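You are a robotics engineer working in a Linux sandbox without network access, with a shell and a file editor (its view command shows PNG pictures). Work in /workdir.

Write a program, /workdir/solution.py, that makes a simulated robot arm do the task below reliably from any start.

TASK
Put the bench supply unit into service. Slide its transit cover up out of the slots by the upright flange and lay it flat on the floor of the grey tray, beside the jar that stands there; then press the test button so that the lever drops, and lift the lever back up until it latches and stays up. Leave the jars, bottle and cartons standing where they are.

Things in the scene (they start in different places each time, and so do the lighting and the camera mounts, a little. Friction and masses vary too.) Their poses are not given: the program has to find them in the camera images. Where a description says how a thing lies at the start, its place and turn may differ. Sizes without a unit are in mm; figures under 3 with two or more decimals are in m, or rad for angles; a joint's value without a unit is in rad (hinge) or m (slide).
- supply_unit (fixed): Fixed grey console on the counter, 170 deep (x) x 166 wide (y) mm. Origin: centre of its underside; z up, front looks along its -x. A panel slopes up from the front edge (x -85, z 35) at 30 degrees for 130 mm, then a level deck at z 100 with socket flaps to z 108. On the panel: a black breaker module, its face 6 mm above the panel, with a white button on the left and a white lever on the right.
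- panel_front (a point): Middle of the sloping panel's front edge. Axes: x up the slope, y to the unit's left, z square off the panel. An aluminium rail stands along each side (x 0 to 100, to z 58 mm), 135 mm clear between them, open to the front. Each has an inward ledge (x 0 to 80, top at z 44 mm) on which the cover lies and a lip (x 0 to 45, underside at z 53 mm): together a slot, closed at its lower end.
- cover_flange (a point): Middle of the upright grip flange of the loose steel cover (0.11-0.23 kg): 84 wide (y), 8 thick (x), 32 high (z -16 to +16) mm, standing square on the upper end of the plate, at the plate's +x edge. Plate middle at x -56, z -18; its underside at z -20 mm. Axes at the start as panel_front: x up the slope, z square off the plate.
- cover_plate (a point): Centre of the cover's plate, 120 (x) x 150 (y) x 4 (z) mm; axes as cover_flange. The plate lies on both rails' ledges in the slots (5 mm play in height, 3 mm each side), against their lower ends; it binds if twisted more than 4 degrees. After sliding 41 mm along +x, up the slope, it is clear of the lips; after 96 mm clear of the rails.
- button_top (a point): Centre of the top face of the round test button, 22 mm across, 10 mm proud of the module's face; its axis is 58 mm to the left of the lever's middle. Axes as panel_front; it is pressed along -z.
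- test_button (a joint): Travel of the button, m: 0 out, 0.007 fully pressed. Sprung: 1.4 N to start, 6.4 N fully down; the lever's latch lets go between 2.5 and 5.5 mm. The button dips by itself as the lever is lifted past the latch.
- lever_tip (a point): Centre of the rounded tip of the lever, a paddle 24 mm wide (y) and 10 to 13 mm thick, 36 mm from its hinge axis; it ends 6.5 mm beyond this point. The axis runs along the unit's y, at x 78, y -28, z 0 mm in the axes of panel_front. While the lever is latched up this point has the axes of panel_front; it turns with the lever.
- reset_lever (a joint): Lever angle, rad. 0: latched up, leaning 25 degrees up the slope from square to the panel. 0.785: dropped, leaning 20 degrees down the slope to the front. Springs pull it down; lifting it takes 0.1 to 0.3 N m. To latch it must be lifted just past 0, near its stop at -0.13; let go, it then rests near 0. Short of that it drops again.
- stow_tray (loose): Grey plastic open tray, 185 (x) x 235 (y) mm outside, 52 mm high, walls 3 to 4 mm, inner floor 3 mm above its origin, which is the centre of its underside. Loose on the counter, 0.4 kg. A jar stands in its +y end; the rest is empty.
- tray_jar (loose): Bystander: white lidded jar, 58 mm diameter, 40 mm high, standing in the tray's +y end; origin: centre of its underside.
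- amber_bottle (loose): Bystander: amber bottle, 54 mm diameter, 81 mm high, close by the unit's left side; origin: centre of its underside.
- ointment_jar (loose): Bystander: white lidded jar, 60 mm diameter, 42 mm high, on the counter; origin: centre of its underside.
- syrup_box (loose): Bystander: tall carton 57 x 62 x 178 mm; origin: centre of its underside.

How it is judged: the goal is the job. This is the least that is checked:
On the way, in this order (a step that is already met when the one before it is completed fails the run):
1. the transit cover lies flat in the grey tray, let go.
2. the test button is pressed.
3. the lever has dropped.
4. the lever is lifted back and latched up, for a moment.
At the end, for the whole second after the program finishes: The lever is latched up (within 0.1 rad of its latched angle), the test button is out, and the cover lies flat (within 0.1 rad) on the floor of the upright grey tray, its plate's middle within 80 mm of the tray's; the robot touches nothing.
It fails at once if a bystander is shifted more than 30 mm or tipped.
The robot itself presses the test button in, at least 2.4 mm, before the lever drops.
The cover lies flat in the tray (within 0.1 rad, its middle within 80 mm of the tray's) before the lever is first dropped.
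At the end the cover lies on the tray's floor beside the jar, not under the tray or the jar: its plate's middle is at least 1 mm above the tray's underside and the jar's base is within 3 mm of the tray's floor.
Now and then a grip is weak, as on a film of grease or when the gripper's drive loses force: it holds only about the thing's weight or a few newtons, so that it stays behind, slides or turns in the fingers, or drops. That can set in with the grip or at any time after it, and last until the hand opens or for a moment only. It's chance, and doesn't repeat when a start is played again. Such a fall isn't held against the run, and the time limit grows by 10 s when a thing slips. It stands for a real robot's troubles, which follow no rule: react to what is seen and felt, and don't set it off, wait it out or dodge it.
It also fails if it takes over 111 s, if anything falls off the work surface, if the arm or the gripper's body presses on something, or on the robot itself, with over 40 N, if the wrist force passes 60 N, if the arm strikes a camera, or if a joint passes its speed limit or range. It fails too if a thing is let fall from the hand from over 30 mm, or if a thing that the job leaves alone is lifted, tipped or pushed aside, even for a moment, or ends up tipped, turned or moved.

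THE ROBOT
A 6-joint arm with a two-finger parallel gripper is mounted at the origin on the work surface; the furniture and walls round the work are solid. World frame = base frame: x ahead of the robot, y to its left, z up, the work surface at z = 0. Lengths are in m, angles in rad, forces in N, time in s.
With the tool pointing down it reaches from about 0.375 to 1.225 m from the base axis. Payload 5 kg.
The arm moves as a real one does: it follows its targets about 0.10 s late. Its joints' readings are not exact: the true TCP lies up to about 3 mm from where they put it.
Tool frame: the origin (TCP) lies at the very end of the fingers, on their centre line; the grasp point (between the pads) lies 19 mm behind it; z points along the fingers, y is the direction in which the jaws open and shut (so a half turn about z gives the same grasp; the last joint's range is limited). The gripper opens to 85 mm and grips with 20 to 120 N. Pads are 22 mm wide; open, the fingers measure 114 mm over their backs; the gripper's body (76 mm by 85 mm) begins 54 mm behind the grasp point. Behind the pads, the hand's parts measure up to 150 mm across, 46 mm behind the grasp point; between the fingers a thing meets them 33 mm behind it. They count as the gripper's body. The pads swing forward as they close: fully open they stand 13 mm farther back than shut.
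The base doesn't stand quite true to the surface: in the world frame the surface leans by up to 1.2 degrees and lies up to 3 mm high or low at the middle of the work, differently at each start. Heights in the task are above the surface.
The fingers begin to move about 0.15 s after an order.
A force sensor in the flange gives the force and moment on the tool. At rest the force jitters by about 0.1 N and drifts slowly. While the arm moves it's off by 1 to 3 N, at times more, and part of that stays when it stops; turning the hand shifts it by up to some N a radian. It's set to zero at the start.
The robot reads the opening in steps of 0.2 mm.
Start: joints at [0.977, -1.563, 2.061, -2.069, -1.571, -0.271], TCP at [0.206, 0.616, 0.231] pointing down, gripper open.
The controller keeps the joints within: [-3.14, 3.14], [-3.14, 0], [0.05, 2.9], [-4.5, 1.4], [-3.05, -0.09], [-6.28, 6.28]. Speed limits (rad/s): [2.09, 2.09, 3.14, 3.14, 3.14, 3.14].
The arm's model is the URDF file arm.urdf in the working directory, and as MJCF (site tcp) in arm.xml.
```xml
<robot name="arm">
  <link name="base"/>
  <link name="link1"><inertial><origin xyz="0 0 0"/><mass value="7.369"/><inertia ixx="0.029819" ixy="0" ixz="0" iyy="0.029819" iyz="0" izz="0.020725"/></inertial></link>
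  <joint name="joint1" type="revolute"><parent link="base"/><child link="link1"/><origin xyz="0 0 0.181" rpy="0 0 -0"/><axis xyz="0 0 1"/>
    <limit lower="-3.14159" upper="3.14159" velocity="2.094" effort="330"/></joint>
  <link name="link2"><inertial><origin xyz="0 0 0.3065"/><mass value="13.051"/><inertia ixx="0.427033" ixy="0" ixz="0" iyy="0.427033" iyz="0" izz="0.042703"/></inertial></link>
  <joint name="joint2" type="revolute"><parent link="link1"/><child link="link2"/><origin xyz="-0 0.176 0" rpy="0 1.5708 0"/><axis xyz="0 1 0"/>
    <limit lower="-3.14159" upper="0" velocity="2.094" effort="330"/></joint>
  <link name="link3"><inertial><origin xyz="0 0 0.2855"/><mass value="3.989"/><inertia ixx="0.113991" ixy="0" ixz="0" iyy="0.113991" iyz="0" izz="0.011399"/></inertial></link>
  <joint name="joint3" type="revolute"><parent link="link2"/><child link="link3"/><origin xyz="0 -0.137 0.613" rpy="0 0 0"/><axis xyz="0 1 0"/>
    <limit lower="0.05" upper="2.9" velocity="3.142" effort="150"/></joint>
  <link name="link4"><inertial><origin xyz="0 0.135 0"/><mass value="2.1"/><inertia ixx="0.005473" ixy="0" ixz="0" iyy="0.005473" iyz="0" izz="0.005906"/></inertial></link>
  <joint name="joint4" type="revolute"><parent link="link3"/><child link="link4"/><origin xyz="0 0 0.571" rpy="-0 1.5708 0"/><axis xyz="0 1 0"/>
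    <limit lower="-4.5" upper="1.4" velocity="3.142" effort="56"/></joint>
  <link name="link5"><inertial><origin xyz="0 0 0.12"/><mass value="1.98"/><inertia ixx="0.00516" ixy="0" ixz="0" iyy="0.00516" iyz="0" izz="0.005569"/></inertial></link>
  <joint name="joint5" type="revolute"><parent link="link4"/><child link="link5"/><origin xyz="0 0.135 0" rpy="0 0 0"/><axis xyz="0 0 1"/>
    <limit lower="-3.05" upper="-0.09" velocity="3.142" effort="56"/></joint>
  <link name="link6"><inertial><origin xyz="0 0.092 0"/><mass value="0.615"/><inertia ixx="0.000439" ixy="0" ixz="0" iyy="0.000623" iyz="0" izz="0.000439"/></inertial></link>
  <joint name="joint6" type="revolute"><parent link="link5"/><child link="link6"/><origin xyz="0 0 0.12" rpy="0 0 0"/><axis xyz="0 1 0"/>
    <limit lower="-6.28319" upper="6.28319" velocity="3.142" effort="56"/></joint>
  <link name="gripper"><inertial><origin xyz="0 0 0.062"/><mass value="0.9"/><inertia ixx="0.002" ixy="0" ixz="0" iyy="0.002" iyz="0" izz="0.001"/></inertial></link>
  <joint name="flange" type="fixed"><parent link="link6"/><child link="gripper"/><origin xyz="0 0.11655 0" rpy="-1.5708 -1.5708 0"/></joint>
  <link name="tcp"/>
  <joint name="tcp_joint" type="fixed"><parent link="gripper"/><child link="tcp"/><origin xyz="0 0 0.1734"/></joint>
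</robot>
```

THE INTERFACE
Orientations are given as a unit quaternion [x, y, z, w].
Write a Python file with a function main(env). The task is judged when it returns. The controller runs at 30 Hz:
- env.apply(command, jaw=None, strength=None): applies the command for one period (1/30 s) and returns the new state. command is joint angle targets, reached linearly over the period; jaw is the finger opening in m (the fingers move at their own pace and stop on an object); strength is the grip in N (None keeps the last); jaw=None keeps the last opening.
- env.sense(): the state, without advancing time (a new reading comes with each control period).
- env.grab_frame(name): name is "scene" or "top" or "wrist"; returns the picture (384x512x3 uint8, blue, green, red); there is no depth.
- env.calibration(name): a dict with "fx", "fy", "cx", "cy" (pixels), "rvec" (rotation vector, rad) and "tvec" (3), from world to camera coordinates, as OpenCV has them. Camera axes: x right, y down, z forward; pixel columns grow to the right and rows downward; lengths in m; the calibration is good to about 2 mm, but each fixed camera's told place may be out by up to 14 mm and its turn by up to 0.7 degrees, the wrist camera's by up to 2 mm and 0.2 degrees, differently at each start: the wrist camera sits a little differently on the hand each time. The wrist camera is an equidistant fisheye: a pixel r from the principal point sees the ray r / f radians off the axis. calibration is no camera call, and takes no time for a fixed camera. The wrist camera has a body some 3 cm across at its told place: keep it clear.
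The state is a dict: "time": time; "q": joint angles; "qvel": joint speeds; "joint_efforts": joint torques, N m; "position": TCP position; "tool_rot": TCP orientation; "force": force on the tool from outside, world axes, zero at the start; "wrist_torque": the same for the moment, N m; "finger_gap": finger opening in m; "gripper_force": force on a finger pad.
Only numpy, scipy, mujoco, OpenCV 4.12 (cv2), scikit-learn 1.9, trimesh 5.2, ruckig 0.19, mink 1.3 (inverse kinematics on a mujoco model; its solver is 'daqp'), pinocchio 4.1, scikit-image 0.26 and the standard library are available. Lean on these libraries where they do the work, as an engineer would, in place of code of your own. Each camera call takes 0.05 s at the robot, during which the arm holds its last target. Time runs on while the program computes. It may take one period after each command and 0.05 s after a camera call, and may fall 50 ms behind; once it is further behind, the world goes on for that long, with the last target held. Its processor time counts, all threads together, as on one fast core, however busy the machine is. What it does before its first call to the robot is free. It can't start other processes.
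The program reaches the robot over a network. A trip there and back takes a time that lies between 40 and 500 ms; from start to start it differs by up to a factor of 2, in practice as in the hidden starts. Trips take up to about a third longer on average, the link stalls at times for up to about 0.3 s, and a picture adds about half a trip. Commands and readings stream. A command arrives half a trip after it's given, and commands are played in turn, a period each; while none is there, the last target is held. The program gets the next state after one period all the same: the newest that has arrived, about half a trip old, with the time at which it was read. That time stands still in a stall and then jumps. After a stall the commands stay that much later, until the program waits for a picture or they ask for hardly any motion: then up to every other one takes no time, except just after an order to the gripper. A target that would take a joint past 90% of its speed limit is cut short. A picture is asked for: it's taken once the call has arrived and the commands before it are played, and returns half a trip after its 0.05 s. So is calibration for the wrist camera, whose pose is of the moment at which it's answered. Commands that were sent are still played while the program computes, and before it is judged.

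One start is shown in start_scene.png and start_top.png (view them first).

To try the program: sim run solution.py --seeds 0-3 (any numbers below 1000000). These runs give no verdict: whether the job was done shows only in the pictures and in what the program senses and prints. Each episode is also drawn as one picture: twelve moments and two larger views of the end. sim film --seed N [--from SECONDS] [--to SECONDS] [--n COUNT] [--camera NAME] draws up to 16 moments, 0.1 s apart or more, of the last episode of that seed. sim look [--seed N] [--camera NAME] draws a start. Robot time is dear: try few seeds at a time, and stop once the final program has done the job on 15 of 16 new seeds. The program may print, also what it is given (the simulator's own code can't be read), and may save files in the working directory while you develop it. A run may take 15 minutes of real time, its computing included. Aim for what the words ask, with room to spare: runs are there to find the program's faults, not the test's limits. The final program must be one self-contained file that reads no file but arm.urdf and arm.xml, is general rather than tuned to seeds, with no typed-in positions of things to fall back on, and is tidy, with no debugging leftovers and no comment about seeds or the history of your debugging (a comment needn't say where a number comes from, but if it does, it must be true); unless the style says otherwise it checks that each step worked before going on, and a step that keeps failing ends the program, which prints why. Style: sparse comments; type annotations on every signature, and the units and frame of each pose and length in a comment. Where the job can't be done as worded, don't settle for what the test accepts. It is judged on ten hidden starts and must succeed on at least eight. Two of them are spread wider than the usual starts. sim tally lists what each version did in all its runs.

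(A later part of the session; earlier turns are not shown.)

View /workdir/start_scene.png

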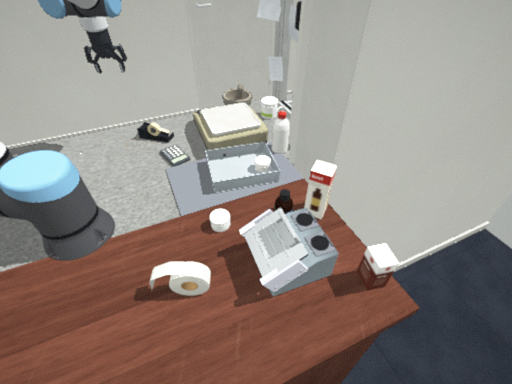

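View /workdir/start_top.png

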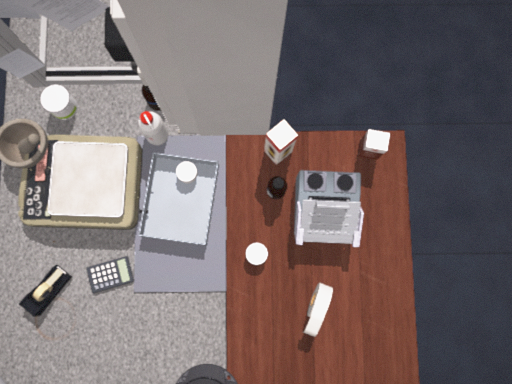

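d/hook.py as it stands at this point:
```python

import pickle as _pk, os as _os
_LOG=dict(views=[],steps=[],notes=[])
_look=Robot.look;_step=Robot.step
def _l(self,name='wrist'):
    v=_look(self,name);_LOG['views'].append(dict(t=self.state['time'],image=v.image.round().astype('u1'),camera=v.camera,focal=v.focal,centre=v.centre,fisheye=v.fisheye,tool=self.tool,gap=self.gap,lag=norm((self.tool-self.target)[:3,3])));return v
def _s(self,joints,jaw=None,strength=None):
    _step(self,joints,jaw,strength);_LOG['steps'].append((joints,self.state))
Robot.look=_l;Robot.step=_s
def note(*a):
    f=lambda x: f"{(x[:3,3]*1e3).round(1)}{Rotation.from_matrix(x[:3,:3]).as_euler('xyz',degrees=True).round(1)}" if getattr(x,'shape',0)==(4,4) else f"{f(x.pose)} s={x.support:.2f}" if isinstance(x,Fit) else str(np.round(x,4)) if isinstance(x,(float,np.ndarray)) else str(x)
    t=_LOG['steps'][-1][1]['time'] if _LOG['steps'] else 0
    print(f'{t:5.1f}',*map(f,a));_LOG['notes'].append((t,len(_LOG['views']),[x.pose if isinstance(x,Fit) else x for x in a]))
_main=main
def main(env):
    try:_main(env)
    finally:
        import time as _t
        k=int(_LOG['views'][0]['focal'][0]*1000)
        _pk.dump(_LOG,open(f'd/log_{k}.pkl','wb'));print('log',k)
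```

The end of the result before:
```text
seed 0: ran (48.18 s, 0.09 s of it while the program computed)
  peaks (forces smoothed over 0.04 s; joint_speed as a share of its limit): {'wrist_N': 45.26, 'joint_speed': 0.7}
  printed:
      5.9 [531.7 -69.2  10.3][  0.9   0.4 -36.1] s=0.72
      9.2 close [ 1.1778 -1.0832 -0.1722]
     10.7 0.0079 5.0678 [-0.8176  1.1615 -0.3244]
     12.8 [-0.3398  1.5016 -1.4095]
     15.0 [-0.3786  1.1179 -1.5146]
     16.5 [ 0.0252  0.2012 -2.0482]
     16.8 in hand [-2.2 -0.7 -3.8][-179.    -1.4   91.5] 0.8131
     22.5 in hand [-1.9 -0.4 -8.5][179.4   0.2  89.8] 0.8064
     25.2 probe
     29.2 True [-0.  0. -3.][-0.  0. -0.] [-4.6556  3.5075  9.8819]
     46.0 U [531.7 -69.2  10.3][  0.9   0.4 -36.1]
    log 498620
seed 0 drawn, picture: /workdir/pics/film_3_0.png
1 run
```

```bash
cd /workdir; cat >> d/vis.py <<'E'
def load(k):
    L=pickle.load(open(f'd/log_{k}.pkl','rb'))
    V=[View(v['image'].astype('f4'),v['camera'],v['focal'],v['centre'],v['fisheye'],[replace(b,frame=v['tool']) for b in hand_solids(v['gap'])] if v['fisheye'] else []) for v in L['views']]
    return L,V
def trace(L,a,b,n=1):
    for q,s in L['steps'][::n]:
        if a<=s['time']<=b: print(f"{s['time']:.2f}",(s['position']*1e3).round(1),s['force'].round(1),s['wrist_torque'].round(2),round(s['finger_gap']*1e3,1),round(s['gripper_force'],1))
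E
python -c "
exec(open('d/vis.py').read())
L,V=load(498620);tile([v.image for v in V[1:]],3);print([round(v['lag']*1e3,2) for v in L['views']]);trace(L,9,17,4);trace(L,27.5,31,2)"; python -c "import matplotlib"
```

View /workdir/d/m.png

View /workdir/pics/film_3_0.png

```text
[np.float64(0.0), np.float64(0.0), np.float64(0.0), np.float64(0.16), np.float64(0.25), np.float64(0.22), np.float64(0.21), np.float64(0.0), np.float64(0.0), np.float64(0.01), np.float64(0.0), np.float64(0.0), np.float64(0.0), np.float64(0.0)]
9.00 [526.3 -67.9 152.7] [ 1.4 -1.2 -0. ] [0.54 0.79 0.  ] 35.1 0.0
9.12 [526.6 -68.1 152.2] [ 1.2 -1.  -0.1] [0.54 0.81 0.  ] 35.1 0.0
9.24 [526.6 -68.1 152.2] [ 1.1 -1.1 -0.2] [ 0.54  0.81 -0.  ] 35.1 0.0
9.38 [526.6 -68.1 152.3] [ 1.5 -0.8 -0.4] [ 0.53  0.8  -0.  ] 35.1 0.0
9.53 [526.6 -68.1 152.3] [ 1.4 -1.1 -0.3] [0.54 0.8  0.  ] 35.1 0.0
9.65 [526.6 -68.1 152.3] [ 1.1 -1.3 -0.1] [0.53 0.8  0.  ] 35.1 0.0
9.73 [526.6 -68.1 152.3] [ 1.1 -1.  -0.3] [ 0.53  0.81 -0.  ] 35.1 0.0
9.93 [526.6 -68.1 152.3] [ 1.6 -1.2 -0.4] [0.52 0.8  0.  ] 20.6 0.0
10.07 [526.6 -68.1 152.3] [-3.3  0.8  4.9] [ 0.77  1.53 -0.12] 6.5 79.6
10.18 [526.6 -68.1 152.3] [-3.   0.9  4.3] [ 0.76  1.54 -0.12] 6.5 79.5
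10.32 [526.5 -68.  152.2] [-0.1  0.5  0.1] [0.83 1.16 0.03] 7.9 10.3
10.47 [526.5 -68.  152.1] [ 0.6  0.3 -0.1] [0.77 1.06 0.02] 7.9 5.1
10.59 [526.5 -68.  152.1] [ 0.6  0.2 -0.2] [0.77 1.06 0.02] 7.9 5.1
10.71 [526.5 -68.  152.1] [ 0.4  0.1 -0.5] [0.77 1.06 0.02] 7.9 5.1
10.78 [526.5 -68.  152.1] [ 0.4 -0.1 -0.3] [0.76 1.06 0.02] 7.9 5.1
10.97 [526.5 -68.  152.1] [ 0.4 -0.2 -0.2] [0.76 1.05 0.02] 7.9 5.1
11.76 [526.5 -68.  152.1] [ 0.4  0.2 -0.3] [0.76 1.06 0.02] 7.9 5.1
11.85 [526.5 -68.  152.1] [ 0.3  0.  -0.2] [0.76 1.06 0.02] 7.9 5.1
12.04 [526.5 -68.  152.1] [ 0.4  0.1 -0.2] [0.76 1.06 0.02] 7.9 5.1
12.20 [526.5 -68.  152.1] [ 0.6  0.2 -0.4] [0.78 1.06 0.03] 7.9 5.1
12.32 [526.5 -68.  152.2] [ 0.6  0.3 -1.5] [0.85 1.12 0.04] 7.9 4.9
12.46 [526.6 -68.1 152.7] [ 0.1  0.4 -1.7] [0.84 1.19 0.01] 7.9 4.8
12.59 [526.8 -68.3 153.9] [ 0.8  0.7 -1.6] [0.84 1.16 0.02] 7.9 4.7
12.72 [527.  -68.4 154.6] [ 0.8  0.4 -1.9] [0.84 1.17 0.02] 7.9 4.6
12.86 [527.  -68.5 154.8] [ 1.   0.4 -1.8] [0.82 1.16 0.01] 7.9 4.6
13.00 [527.  -68.5 154.8] [ 1.2  0.4 -1.7] [0.82 1.16 0.01] 7.9 4.6
13.13 [527.  -68.5 154.8] [ 0.9  0.5 -1.3] [0.82 1.17 0.01] 7.9 5.0
13.27 [527.  -68.5 154.8] [ 0.9  0.5 -1.7] [0.84 1.19 0.01] 7.9 5.0
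13.38 [527.2 -68.6 154.9] [ 0.9  0.7 -1.6] [0.87 1.21 0.02] 7.9 5.0
13.50 [527.7 -69.  155.2] [ 0.   1.  -1.6] [0.91 1.26 0.03] 7.9 5.0
13.66 [530.2 -70.8 157. ] [ 0.6 -0.3 -2. ] [0.84 1.21 0.01] 7.9 5.0
13.80 [533.2 -73.  159.1] [ 0.5  0.1 -1.4] [0.88 1.2  0.02] 7.9 5.0
13.91 [535.5 -74.7 160.7] [ 0.   0.2 -1.3] [0.87 1.23 0.01] 7.9 5.0
14.03 [539.  -77.3 163.2] [ 0.4  0.8 -1.6] [0.86 1.19 0.02] 7.9 5.0
14.13 [541.8 -79.4 165.2] [ 0.5  0.4 -1.9] [0.85 1.21 0.02] 7.9 5.0
14.32 [547.1 -83.4 168.9] [ 0.8  0.3 -2. ] [0.84 1.21 0.01] 7.9 5.0
14.43 [550.1 -85.6 171.1] [ 0.7 -0.2 -2.5] [0.84 1.2  0.01] 7.9 5.0
14.57 [554.1 -88.6 173.9] [ 0.6 -0.1 -1.5] [0.85 1.21 0.02] 7.9 5.1
14.72 [557.8 -91.3 176.5] [ 0.5 -0.2 -1.6] [0.85 1.21 0.02] 7.9 5.1
14.85 [559.8 -92.8 177.9] [ 0.8 -0.2 -1.7] [0.85 1.19 0.01] 7.9 5.2
15.00 [560.5 -93.3 178.4] [ 0.7  0.1 -1.9] [0.86 1.21 0.02] 7.9 5.2
15.13 [560.5 -93.4 178.4] [ 0.8  0.1 -1.6] [0.84 1.23 0.  ] 7.9 5.2
15.24 [560.5 -93.4 178.4] [ 0.9  0.1 -1.6] [ 0.82  1.23 -0.01] 7.9 5.2
15.36 [560.5 -93.4 178.4] [ 0.7 -0.2 -1.6] [ 0.81  1.24 -0.01] 7.9 5.3
15.52 [560.5 -93.4 178.4] [ 0.5 -0.4 -1.6] [ 0.81  1.22 -0.  ] 7.9 5.2
15.65 [560.1 -93.  179.4] [ 2.8 -1.2 -3.1] [0.66 0.94 0.01] 6.2 81.5
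15.80 [557.6 -91.3 184.7] [ 2.  -0.4 -3.2] [0.67 0.95 0.01] 6.2 81.5
15.93 [553.8 -88.7 192.9] [ 2.5  0.1 -3.7] [0.69 0.94 0.02] 6.2 81.5
16.07 [549.6 -85.8 202.1] [ 2.2 -0.9 -2.4] [0.68 0.96 0.01] 6.2 81.5
16.18 [546.8 -83.9 208.2] [ 2.  -1.  -1.9] [0.65 0.94 0.01] 6.2 81.5
16.31 [545.5 -82.9 211.1] [ 1.3 -1.1 -1.9] [0.66 0.97 0.01] 6.2 81.5
16.40 [545.2 -82.8 211.6] [ 1.  -0.9 -2.2] [0.66 0.96 0.  ] 6.2 81.5
16.59 [545.2 -82.7 211.5] [ 1.6 -0.8 -2.4] [0.66 0.96 0.01] 6.2 81.5
16.73 [545.2 -82.7 211.5] [ 1.6 -0.5 -2.5] [0.66 0.96 0.01] 6.2 81.5
27.51 [ 503.4 -344.5   23.5] [  2.2 -10.6  -1.8] [-0.4   0.01 -0.11] 6.2 81.4
27.57 [ 503.4 -344.5   23.5] [  1.9 -10.7  -1.9] [-0.4   0.01 -0.11] 6.2 81.4
27.67 [ 503.4 -344.5   23.2] [  1.6 -10.9  -2.1] [-0.4   0.01 -0.1 ] 6.2 81.4
27.73 [ 503.4 -344.5   23. ] [  1.7 -10.8  -2.1] [-0.4   0.02 -0.1 ] 6.2 81.4
27.81 [ 503.4 -344.5   22.8] [  1.7 -10.9  -1.7] [-0.41  0.03 -0.11] 6.2 81.4
27.88 [ 503.4 -344.5   22.6] [  1.1 -10.8  -1.5] [-0.38  0.06 -0.1 ] 6.2 81.5
27.93 [ 503.4 -344.5   22.5] [  0.7 -10.9  -1.1] [-0.4   0.08 -0.11] 6.2 81.6
27.99 [ 503.4 -344.6   22.4] [  0.6 -10.7  -1. ] [-0.38  0.1  -0.1 ] 6.2 81.6
28.06 [ 503.4 -344.6   22.4] [  0.8 -10.6  -0.6] [-0.38  0.12 -0.1 ] 6.2 81.6
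28.07 [ 503.4 -344.6   22.4] [  0.5 -10.7  -0.4] [-0.38  0.11 -0.1 ] 6.2 81.6
28.14 [ 503.4 -344.6   22.4] [  0.6 -10.5  -0.9] [-0.37  0.1  -0.1 ] 6.2 81.6
28.21 [ 503.4 -344.6   22.4] [  0.6 -10.3  -0.7] [-0.37  0.11 -0.09] 6.2 81.7
28.29 [ 503.4 -344.6   22.2] [-3.  -7.   8.6] [ 0.55  1.03 -0.1 ] 6.2 83.0
28.36 [ 503.4 -344.6   22.1] [-7.  -3.  18.7] [ 1.71  2.2  -0.1 ] 6.2 84.6
28.42 [ 503.4 -344.6   22.1] [-10.8   0.2  26.6] [ 2.58  3.1  -0.1 ] 6.2 85.8
28.42 [ 503.4 -344.6   22.1] [-10.8   0.2  26.6] [ 2.58  3.1  -0.1 ] 6.2 85.8
28.42 [ 503.4 -344.6   22.1] [-10.8   0.2  26.6] [ 2.58  3.1  -0.1 ] 6.2 85.8
28.68 [ 503.5 -344.6   22. ] [-14.1   3.4  34.8] [ 3.55  4.17 -0.1 ] 6.2 87.1
28.74 [ 503.5 -344.6   22. ] [-14.5   3.4  35. ] [ 3.59  4.22 -0.1 ] 6.2 87.1
28.81 [ 503.5 -344.6   22. ] [-14.3   3.7  35.2] [ 3.59  4.21 -0.1 ] 6.2 87.1
28.85 [ 503.5 -344.6   22. ] [-14.1   3.6  34.9] [ 3.58  4.2  -0.1 ] 6.2 87.1
28.92 [ 503.5 -344.6   22. ] [-15.4   4.3  37.5] [ 3.86  4.48 -0.1 ] 6.2 87.5
28.97 [ 503.5 -344.6   22. ] [-15.9   5.4  39.5] [ 4.09  4.71 -0.1 ] 6.2 87.8
29.00 [ 503.5 -344.6   22. ] [-14.    3.7  35.3] [ 3.62  4.26 -0.09] 6.2 87.4
29.07 [ 503.4 -344.6   22.1] [-9.7 -1.1 24. ] [ 2.37  3.   -0.08] 6.2 85.5
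29.20 [ 503.4 -344.6   22.2] [-0.8 -9.4  3.3] [ 0.02  0.59 -0.09] 6.2 82.2
29.27 [ 503.4 -344.6   22.2] [-0.6 -9.3  3.1] [-0.    0.51 -0.09] 6.2 82.2
29.32 [ 503.4 -344.6   22.2] [-0.8 -9.2  4. ] [ 0.08  0.58 -0.09] 6.2 82.2
29.39 [ 503.4 -344.6   22.2] [-1.1 -8.8  3.7] [ 0.1   0.61 -0.09] 6.2 82.3
29.46 [ 503.4 -344.6   22.2] [-1.2 -8.7  4. ] [ 0.12  0.6  -0.09] 6.2 82.3
29.52 [ 503.4 -344.6   22.2] [-1.  -8.8  4. ] [ 0.12  0.62 -0.09] 6.2 82.3
29.60 [ 503.4 -344.6   22.2] [-1.  -9.   4.1] [ 0.11  0.61 -0.09] 6.2 82.3
29.67 [ 503.4 -344.6   22.2] [-1.1 -8.9  3.9] [ 0.12  0.61 -0.09] 6.2 82.3
29.73 [ 503.4 -344.6   22.2] [-1.  -8.9  4.3] [ 0.12  0.61 -0.09] 6.2 82.3
29.80 [ 503.4 -344.6   22.2] [  1.3 -10.9   0. ] [-0.37 -0.03 -0.1 ] 8.8 0.0
29.87 [ 503.5 -344.6   22.2] [  1.5 -10.9   0.2] [-0.37 -0.05 -0.11] 18.5 0.0
29.93 [ 503.5 -344.6   22.2] [  1.6 -10.8   0.1] [-0.37 -0.05 -0.1 ] 21.9 0.0
30.00 [ 503.5 -344.6   22.2] [  1.5 -10.8  -0. ] [-0.37 -0.05 -0.1 ] 21.9 0.0
30.07 [ 503.5 -344.6   22.1] [  1.7 -10.8   0.1] [-0.38 -0.05 -0.11] 21.9 0.0
30.14 [ 503.5 -344.6   22.2] [  1.6 -10.8   0.1] [-0.37 -0.06 -0.1 ] 21.9 0.0
30.15 [ 503.5 -344.6   22.1] [  1.5 -11.    0.2] [-0.37 -0.05 -0.11] 21.9 0.0
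30.15 [ 503.5 -344.6   22.1] [  1.5 -11.    0.2] [-0.37 -0.05 -0.11] 21.9 0.0
30.34 [ 503.5 -344.6   22.1] [  1.7 -10.8   0.2] [-0.37 -0.05 -0.1 ] 21.9 0.0
30.41 [ 503.5 -344.6   22.2] [  1.6 -10.9   0. ] [-0.37 -0.05 -0.11] 21.9 0.0
30.48 [ 503.5 -344.6   22.2] [  1.5 -10.9  -0.1] [-0.37 -0.05 -0.11] 21.9 0.0
30.51 [ 503.5 -344.6   22.2] [  1.5 -10.9  -0.1] [-0.37 -0.05 -0.11] 21.9 0.0
30.57 [ 503.5 -344.6   22.2] [  1.5 -11.    0. ] [-0.37 -0.05 -0.11] 21.9 0.0
30.68 [ 503.5 -344.6   22.1] [  1.7 -10.9   0. ] [-0.37 -0.05 -0.11] 21.9 0.0
30.74 [ 503.5 -344.6   22.2] [  1.4 -10.7   0.2] [-0.36 -0.05 -0.1 ] 21.9 0.0
30.78 [ 503.5 -344.6   22.2] [  1.8 -10.5   0.2] [-0.37 -0.06 -0.11] 21.9 0.0
30.79 [ 503.5 -344.6   22.2] [  1.6 -10.6   0. ] [-0.37 -0.05 -0.1 ] 21.9 0.0
30.86 [ 503.4 -344.6   22.6] [  1.5 -10.7  -0.1] [-0.37 -0.05 -0.11] 21.9 0.0
30.93 [ 503.4 -344.6   23.8] [  1.4 -11.1  -0. ] [-0.38 -0.04 -0.11] 21.9 0.0
[ WARN:0@0.383] global loadsave.cpp:1063 imwrite_ Unsupported depth image for selected encoder is fallbacked to CV_8U.
Traceback (most recent call last):
  File "<string>", line 1, in <module>
    import matplotlib
ModuleNotFoundError: No module named 'matplotlib'
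```

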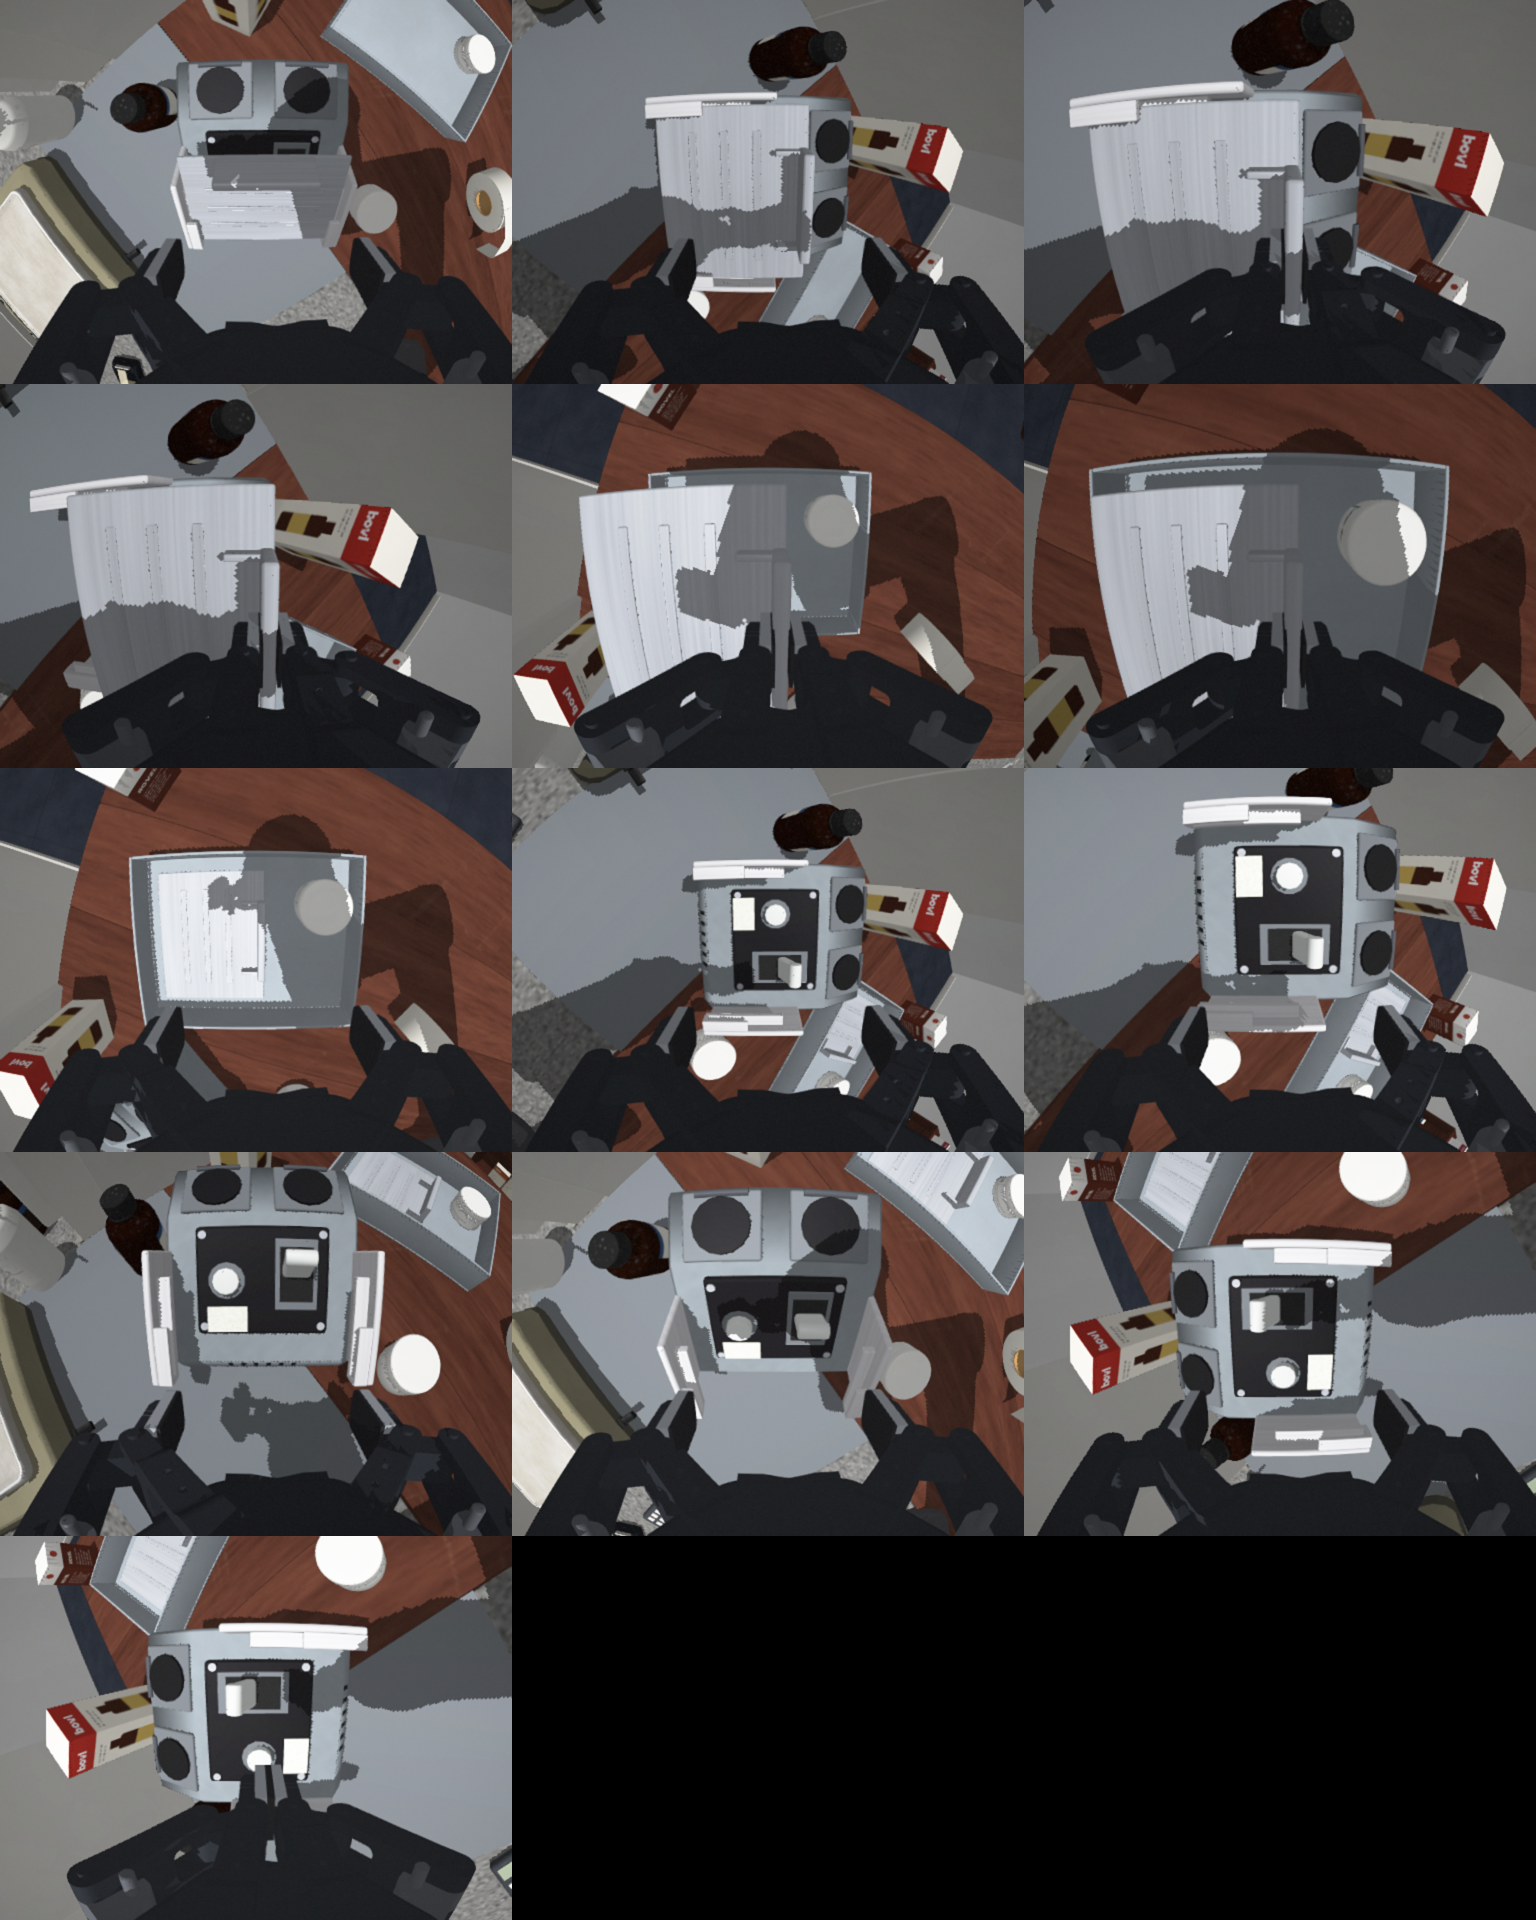

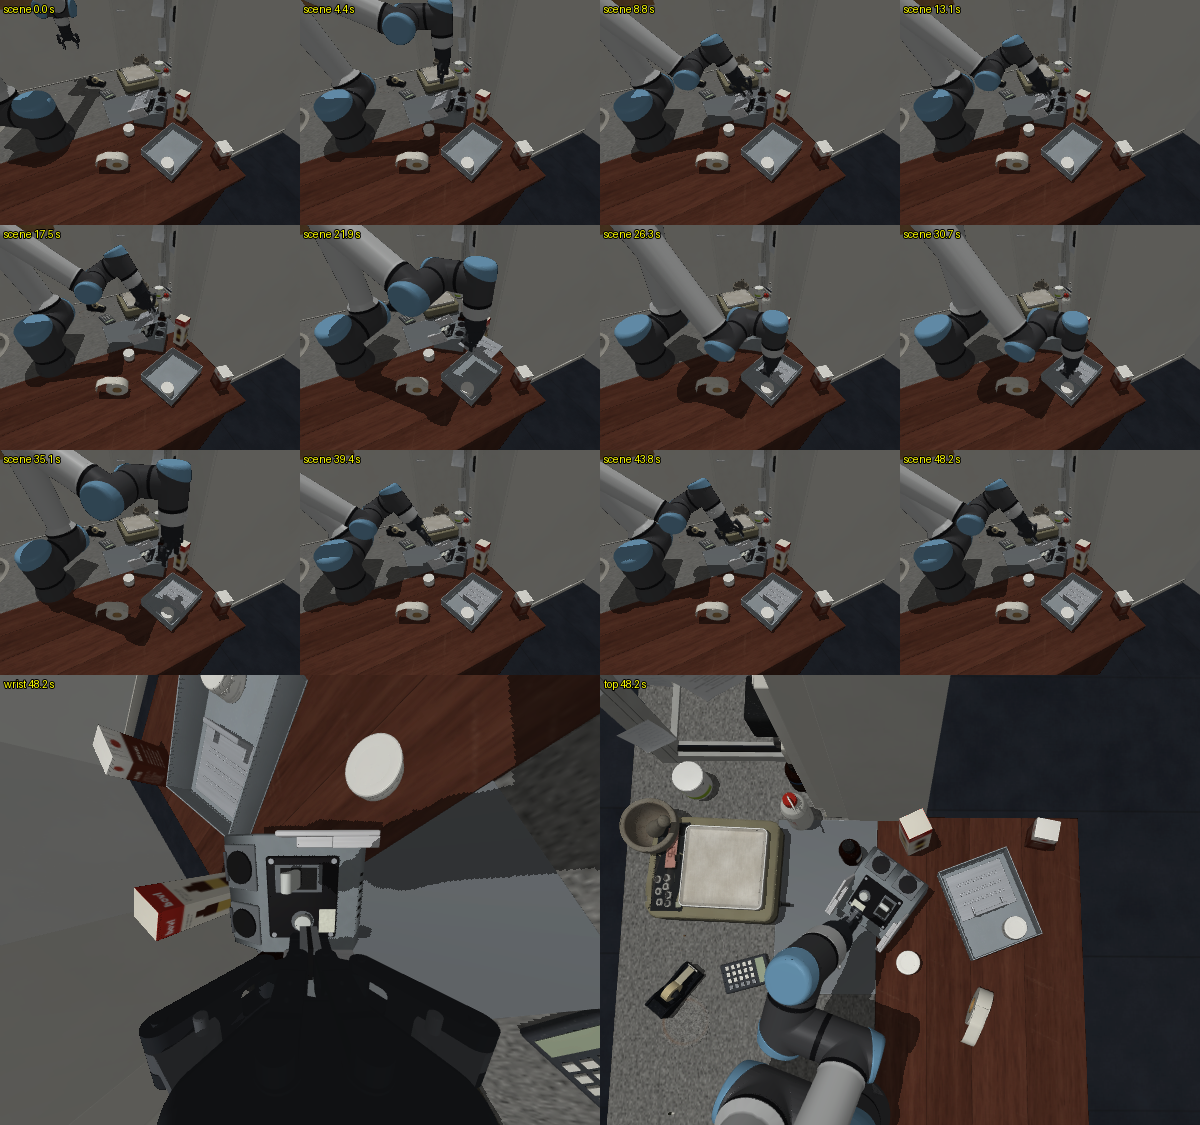

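```bash
cd /workdir; cat > d/t3.py <<'E'
exec(open('d/vis.py').read())
L,V=load(498620);U=L['notes'][0][2][0];V=V[8:14]
names='mx0 mx1 my mz bx by br lx0 lx1 ly0 ly1 lz'.split()
x0=np.array([29,119,56,4,72,30,11,32,55,10,45,6.])
base=SOCKETS+(rail(1)+rail(-1)).at(PANEL)
def model(x):
    d=types.SimpleNamespace(**dict(zip(names,x)))
    return base+(rectangle((d.mx0,d.mx1),(-d.my,d.my),d.mz,DARK)+circle((d.bx,d.by,16),d.br,BRIGHT)).at(PANEL)
x=np.zeros(12+len(x0))
def st(x): return model(x0+x[12:]).at(U@pose(x[:3]/1e3,x[3:6]/1e2)),[replace(v,camera=v.camera@pose(x[6:9]/1e3,x[9:12]/1e3)) for v in V]
for reach in (8,5,3,2,2,2):
    m,vs=st(x);F=[match_edges(v,m,(),reach) for v in vs]
    def res(x):
        m,vs=st(x)
        return np.concatenate([x*.2]+[2*q*(np.sum(v.project(m.points[i,2])*n,1)-t) for v,(i,n,t,_,q) in zip(vs,F)])
    r=least_squares(res,x,loss='cauchy',f_scale=.35*reach,x_scale=1);x=r.x
print(x[:12].round(2),dict(zip(names,(x0+x[12:]).round(1).tolist())),r.cost,support(*st(x)))
m,vs=st(x);P=U@pose(x[:3]/1e3,x[3:6]/1e2)@PANEL
lev=rectangle((-6.5,6.5),(-12,12),36,BRIGHT).at(P@pose((.078,-.028,0),(0,np.radians(25),0)))
tile([draw(vs[i],[m,lev],4)[200:1100,500:1400] for i in (1,2,4,5)],2)
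E
python d/t3.py
```

View /workdir/d/m.png

```text
[ 1.26 -1.36 -2.62 -0.79 -0.14 -0.75  0.08 -1.45  1.76  2.39  1.11  6.3 ] {'mx0': 26.4, 'mx1': 118.9, 'my': 56.1, 'mz': 3.2, 'bx': 72.9, 'by': 30.1, 'br': 10.6, 'lx0': 32.0, 'lx1': 55.0, 'ly0': 10.0, 'ly1': 45.0, 'lz': 6.0} 58.264368188544566 0.8986398903895948
```

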